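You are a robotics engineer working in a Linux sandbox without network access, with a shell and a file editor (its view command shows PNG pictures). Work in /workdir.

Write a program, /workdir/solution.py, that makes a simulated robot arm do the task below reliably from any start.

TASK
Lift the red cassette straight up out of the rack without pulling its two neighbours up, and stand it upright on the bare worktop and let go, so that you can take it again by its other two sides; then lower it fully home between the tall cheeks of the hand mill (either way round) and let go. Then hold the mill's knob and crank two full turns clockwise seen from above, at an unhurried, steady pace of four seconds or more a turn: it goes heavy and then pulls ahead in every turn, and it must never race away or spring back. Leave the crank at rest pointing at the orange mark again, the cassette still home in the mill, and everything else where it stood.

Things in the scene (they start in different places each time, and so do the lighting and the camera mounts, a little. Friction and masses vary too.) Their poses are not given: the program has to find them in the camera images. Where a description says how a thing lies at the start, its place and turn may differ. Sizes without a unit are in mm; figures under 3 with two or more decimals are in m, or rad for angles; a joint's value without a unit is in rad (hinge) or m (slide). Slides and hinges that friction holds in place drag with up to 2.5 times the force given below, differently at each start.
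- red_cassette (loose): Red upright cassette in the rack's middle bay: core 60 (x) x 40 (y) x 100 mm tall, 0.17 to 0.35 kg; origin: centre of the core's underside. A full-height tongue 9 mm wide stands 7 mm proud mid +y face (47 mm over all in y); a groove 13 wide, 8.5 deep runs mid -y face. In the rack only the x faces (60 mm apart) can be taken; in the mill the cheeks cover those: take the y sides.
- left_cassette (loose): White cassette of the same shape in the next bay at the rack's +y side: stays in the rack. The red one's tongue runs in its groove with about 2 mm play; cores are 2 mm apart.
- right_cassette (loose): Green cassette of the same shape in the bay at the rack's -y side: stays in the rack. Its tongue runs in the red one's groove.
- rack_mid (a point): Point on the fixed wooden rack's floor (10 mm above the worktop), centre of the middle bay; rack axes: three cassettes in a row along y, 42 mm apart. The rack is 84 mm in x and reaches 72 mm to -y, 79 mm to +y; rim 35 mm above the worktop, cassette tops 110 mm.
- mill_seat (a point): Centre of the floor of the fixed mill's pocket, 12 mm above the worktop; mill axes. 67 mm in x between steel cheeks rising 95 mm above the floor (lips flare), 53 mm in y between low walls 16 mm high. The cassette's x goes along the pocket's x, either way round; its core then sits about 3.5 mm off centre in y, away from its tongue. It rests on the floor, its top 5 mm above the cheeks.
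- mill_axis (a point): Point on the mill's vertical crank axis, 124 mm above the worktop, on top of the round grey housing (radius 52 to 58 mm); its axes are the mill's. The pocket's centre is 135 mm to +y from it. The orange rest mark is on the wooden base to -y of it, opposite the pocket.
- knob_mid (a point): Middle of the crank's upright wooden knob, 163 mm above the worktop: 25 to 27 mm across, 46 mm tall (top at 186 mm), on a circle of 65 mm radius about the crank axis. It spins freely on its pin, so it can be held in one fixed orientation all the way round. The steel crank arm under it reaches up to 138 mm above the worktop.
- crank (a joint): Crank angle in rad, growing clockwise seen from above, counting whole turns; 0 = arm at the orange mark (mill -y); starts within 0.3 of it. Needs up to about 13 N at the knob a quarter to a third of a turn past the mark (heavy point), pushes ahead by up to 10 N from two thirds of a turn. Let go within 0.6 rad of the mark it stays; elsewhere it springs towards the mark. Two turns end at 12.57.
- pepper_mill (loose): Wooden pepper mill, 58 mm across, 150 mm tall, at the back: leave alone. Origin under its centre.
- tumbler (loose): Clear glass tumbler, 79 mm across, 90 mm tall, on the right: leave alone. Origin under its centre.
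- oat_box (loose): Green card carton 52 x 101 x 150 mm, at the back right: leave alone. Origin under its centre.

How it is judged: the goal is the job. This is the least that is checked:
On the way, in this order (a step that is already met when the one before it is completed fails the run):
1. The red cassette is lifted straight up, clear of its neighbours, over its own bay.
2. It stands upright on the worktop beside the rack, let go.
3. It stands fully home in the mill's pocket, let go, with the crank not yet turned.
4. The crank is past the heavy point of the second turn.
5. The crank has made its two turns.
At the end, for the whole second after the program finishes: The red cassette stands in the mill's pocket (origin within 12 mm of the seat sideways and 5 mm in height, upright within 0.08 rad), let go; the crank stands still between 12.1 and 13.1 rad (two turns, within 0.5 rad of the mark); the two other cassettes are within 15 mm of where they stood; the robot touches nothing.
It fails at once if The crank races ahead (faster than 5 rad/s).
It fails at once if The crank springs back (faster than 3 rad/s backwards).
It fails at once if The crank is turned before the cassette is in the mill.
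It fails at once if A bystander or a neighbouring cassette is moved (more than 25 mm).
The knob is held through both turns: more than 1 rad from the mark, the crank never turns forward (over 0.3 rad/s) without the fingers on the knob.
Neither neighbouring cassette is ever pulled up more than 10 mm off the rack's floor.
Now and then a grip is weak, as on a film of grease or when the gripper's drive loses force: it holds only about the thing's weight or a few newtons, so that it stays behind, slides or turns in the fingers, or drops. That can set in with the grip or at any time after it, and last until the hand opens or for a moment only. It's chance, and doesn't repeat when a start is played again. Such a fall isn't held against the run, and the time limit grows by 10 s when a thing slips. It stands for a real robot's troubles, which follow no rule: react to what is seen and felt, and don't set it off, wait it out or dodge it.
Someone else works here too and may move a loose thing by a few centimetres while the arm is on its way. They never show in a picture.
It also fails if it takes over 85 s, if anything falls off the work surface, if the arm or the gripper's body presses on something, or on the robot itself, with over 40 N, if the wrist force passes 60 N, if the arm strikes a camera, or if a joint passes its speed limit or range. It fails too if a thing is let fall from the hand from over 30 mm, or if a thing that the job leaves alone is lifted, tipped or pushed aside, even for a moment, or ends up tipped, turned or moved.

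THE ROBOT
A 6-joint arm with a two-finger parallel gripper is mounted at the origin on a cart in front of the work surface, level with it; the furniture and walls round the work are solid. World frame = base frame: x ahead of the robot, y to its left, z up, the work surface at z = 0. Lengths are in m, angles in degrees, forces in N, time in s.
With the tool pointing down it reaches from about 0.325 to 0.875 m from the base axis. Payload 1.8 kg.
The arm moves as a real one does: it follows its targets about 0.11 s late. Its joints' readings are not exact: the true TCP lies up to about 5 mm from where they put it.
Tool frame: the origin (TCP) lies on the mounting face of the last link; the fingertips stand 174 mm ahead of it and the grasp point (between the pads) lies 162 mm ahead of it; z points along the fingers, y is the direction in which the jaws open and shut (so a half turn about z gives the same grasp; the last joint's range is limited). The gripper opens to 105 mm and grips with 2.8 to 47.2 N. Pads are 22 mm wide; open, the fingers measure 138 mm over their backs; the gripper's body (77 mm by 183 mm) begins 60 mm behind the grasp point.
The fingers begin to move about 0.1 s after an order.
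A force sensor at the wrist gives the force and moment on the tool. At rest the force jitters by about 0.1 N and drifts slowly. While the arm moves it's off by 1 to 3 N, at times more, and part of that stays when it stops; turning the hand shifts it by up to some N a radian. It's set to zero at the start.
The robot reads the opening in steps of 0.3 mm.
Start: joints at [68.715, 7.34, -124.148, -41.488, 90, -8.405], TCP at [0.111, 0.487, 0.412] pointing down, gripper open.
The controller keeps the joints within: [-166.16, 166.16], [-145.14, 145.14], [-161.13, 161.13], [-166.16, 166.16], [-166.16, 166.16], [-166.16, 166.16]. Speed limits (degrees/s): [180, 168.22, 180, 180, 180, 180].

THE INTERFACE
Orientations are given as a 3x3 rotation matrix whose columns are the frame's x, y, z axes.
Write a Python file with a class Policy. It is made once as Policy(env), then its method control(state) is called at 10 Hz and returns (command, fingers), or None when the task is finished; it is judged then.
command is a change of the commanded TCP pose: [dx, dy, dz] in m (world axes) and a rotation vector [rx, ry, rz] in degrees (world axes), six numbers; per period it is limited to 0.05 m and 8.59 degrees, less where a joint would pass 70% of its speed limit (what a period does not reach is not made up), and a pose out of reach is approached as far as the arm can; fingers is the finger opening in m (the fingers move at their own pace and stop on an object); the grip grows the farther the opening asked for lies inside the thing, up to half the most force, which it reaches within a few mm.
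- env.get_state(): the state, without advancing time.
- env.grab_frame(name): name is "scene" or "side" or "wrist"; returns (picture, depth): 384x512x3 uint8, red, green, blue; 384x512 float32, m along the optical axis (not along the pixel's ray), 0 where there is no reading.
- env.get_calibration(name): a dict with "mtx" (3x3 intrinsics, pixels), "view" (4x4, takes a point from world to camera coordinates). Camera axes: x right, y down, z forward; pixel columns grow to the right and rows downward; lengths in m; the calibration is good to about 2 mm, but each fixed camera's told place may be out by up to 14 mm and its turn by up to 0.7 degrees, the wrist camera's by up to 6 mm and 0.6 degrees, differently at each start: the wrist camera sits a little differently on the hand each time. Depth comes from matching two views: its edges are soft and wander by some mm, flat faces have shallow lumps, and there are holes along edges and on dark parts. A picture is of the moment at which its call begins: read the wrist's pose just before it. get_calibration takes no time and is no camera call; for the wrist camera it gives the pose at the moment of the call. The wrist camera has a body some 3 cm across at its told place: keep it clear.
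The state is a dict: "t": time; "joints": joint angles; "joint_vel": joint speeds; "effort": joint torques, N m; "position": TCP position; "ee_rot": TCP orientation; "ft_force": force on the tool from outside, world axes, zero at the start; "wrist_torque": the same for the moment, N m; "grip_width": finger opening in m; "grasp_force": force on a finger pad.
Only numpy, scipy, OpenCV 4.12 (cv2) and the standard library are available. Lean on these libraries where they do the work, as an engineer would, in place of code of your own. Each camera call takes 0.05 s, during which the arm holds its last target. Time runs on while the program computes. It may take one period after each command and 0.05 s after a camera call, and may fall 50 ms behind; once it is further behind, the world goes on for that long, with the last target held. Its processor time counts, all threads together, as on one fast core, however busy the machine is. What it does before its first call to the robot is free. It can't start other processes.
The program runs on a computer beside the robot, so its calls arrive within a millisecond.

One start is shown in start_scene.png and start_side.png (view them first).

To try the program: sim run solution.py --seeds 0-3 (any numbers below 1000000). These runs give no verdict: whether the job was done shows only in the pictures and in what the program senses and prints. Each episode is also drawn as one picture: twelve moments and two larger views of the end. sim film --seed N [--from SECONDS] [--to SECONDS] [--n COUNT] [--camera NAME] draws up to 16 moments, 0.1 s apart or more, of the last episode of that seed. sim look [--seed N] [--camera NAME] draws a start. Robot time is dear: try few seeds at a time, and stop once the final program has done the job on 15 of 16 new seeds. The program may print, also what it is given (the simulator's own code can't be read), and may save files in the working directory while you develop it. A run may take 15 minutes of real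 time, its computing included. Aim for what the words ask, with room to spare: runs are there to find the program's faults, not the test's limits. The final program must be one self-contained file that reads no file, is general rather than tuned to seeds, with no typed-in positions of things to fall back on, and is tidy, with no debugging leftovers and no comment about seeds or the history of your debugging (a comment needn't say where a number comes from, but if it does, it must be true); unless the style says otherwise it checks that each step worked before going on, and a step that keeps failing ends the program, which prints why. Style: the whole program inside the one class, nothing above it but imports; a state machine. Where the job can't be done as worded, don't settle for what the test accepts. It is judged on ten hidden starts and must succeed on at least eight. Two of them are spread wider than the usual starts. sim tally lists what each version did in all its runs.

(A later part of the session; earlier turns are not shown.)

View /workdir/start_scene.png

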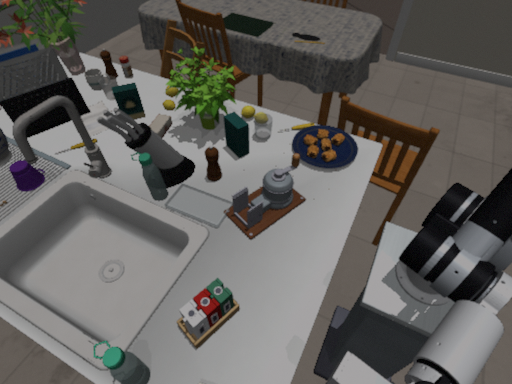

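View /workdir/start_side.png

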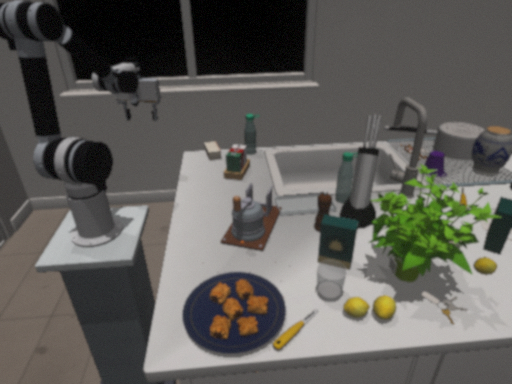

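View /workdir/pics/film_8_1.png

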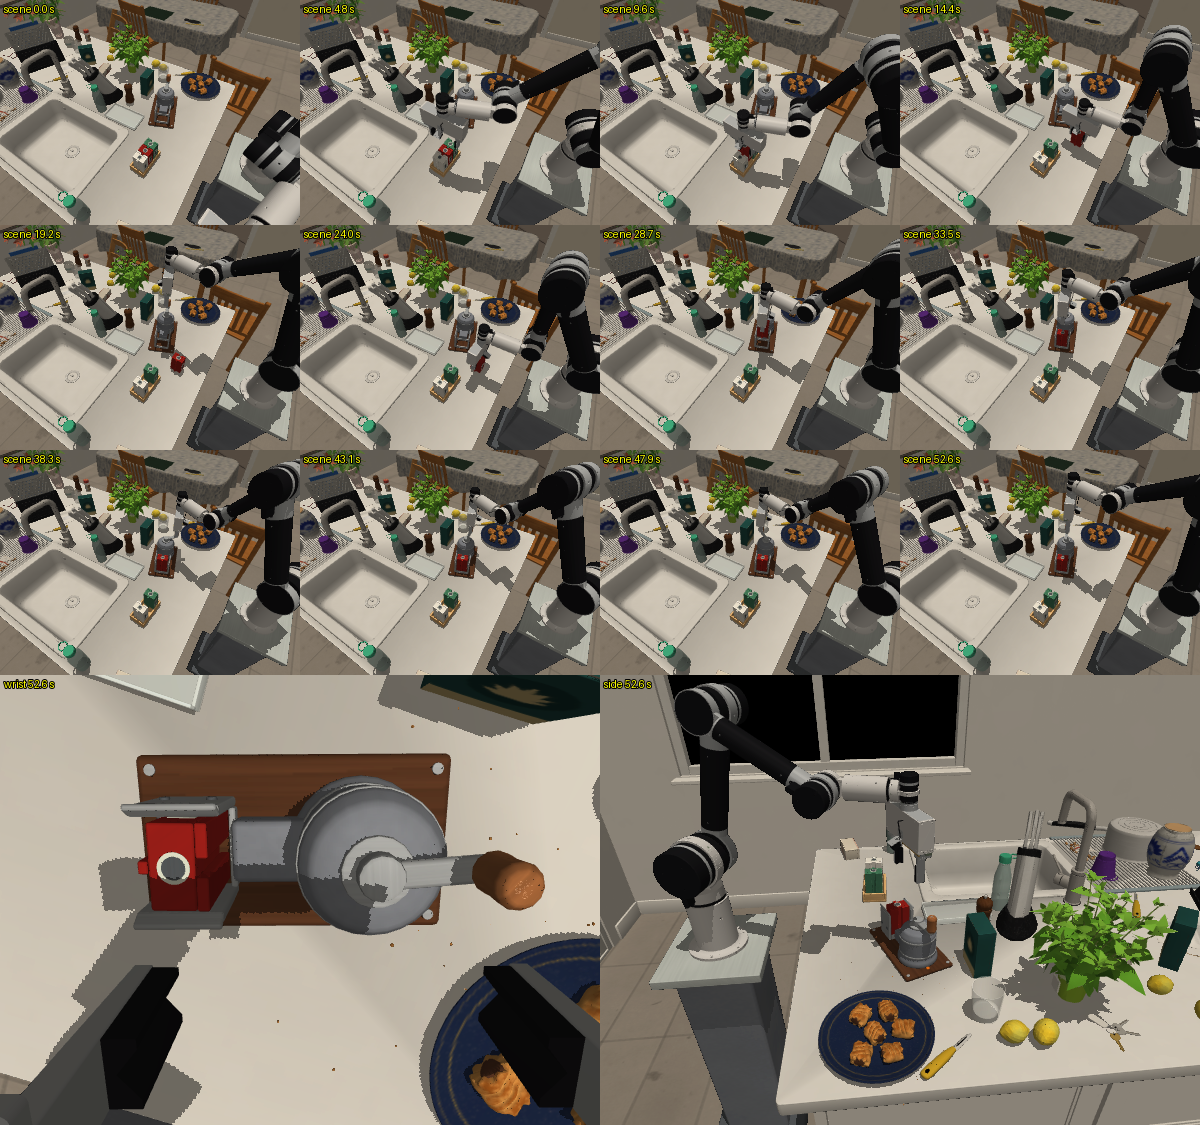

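```bash
cd /workdir; cat > ck.py <<'E'
import pickle,sys,numpy as np,cv2
from scipy.optimize import least_squares
np.set_printoptions(precision=2,suppress=True,linewidth=200)
ims=[]
for fn in sys.argv[1:]:
    L,F,V,notes=pickle.load(open(fn,'rb'));m=V['mill']
    C=[l for l in L if l[0]=='crank' and l[1]['grip_width']<.03]
    if len(C)<20: continue
    g=np.array([l[1]['position']+.162*l[1]['ee_rot'][:,2] for l in C]);p=np.array([l[2] for l in C]);f=np.array([l[1]['ft_force'] for l in C]);jv=np.array([l[1]['joint_vel'] for l in C]);t=np.array([l[1]['t'] for l in C])
    r=least_squares(lambda x:np.linalg.norm(g[:,:2]-x[:2],axis=1)-x[2],[*m.axis,.065]).x
    d=g[:,:2]-r[:2];u=d/np.linalg.norm(d,axis=1)[:,None];tt=np.c_[u[:,1],-u[:,0]]
    fr=(f[:,:2]*u).sum(1);ft=(f[:,:2]*tt).sum(1)
    ang=np.unwrap((m.yaw-np.pi/2-np.arctan2(u[:,1],u[:,0])+np.pi)%(2*np.pi)-np.pi);w=np.diff(ang)/np.diff(t)
    c,s=np.cos(m.yaw),np.sin(m.yaw)
    print(fn,'centre-axis (mill frame)',np.array([[c,s],[-s,c]])@(r[:2]-m.axis)*1e3,'r %.1f Fmax %.1f Fr rms %.1f ang %.2f..%.2f w %.2f..%.2f  ming %.1f'%(r[2]*1e3,np.linalg.norm(f,axis=1).max(),np.sqrt((fr**2).mean()),ang[0],ang[-1],w[8:-12].min(),w.max(),min(l[1]['grasp_force'] for l in C)))
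    im=np.full((400,1600,3),255,np.uint8)
    for y in range(0,400,50): im[y]=200
    im[200]=0
    def pl(y,col): cv2.polylines(im,[np.c_[np.arange(len(y))*10,200-5*y].astype(np.int32)],False,col,2)
    pl(fr,(0,0,255));pl(ft,(0,160,0));pl(f[:,2],(200,200,0));pl((np.linalg.norm(p[:,:2]-r[:2],axis=1)-r[2])*1e4,(255,0,0));pl((np.linalg.norm(d,axis=1)-r[2])*1e4,(0,0,0))
    for j in range(4):
        for i in np.flatnonzero(np.diff(np.sign(jv[:,j]))): cv2.putText(im,str(j+1),(i*10,20+15*j),0,.5,(0,0,0))
    ims.append(im)
cv2.imwrite('a.png',np.vstack(ims))
E
python3 ck.py data/run_4157146639.pk
```

View /workdir/a.png

```text
data/run_4157146639.pk centre-axis (mill frame) [2.21 0.39] r 64.9 Fmax 41.5 Fr rms 11.4 ang 0.05..12.48 w 0.92..1.31  ming 23.0
```

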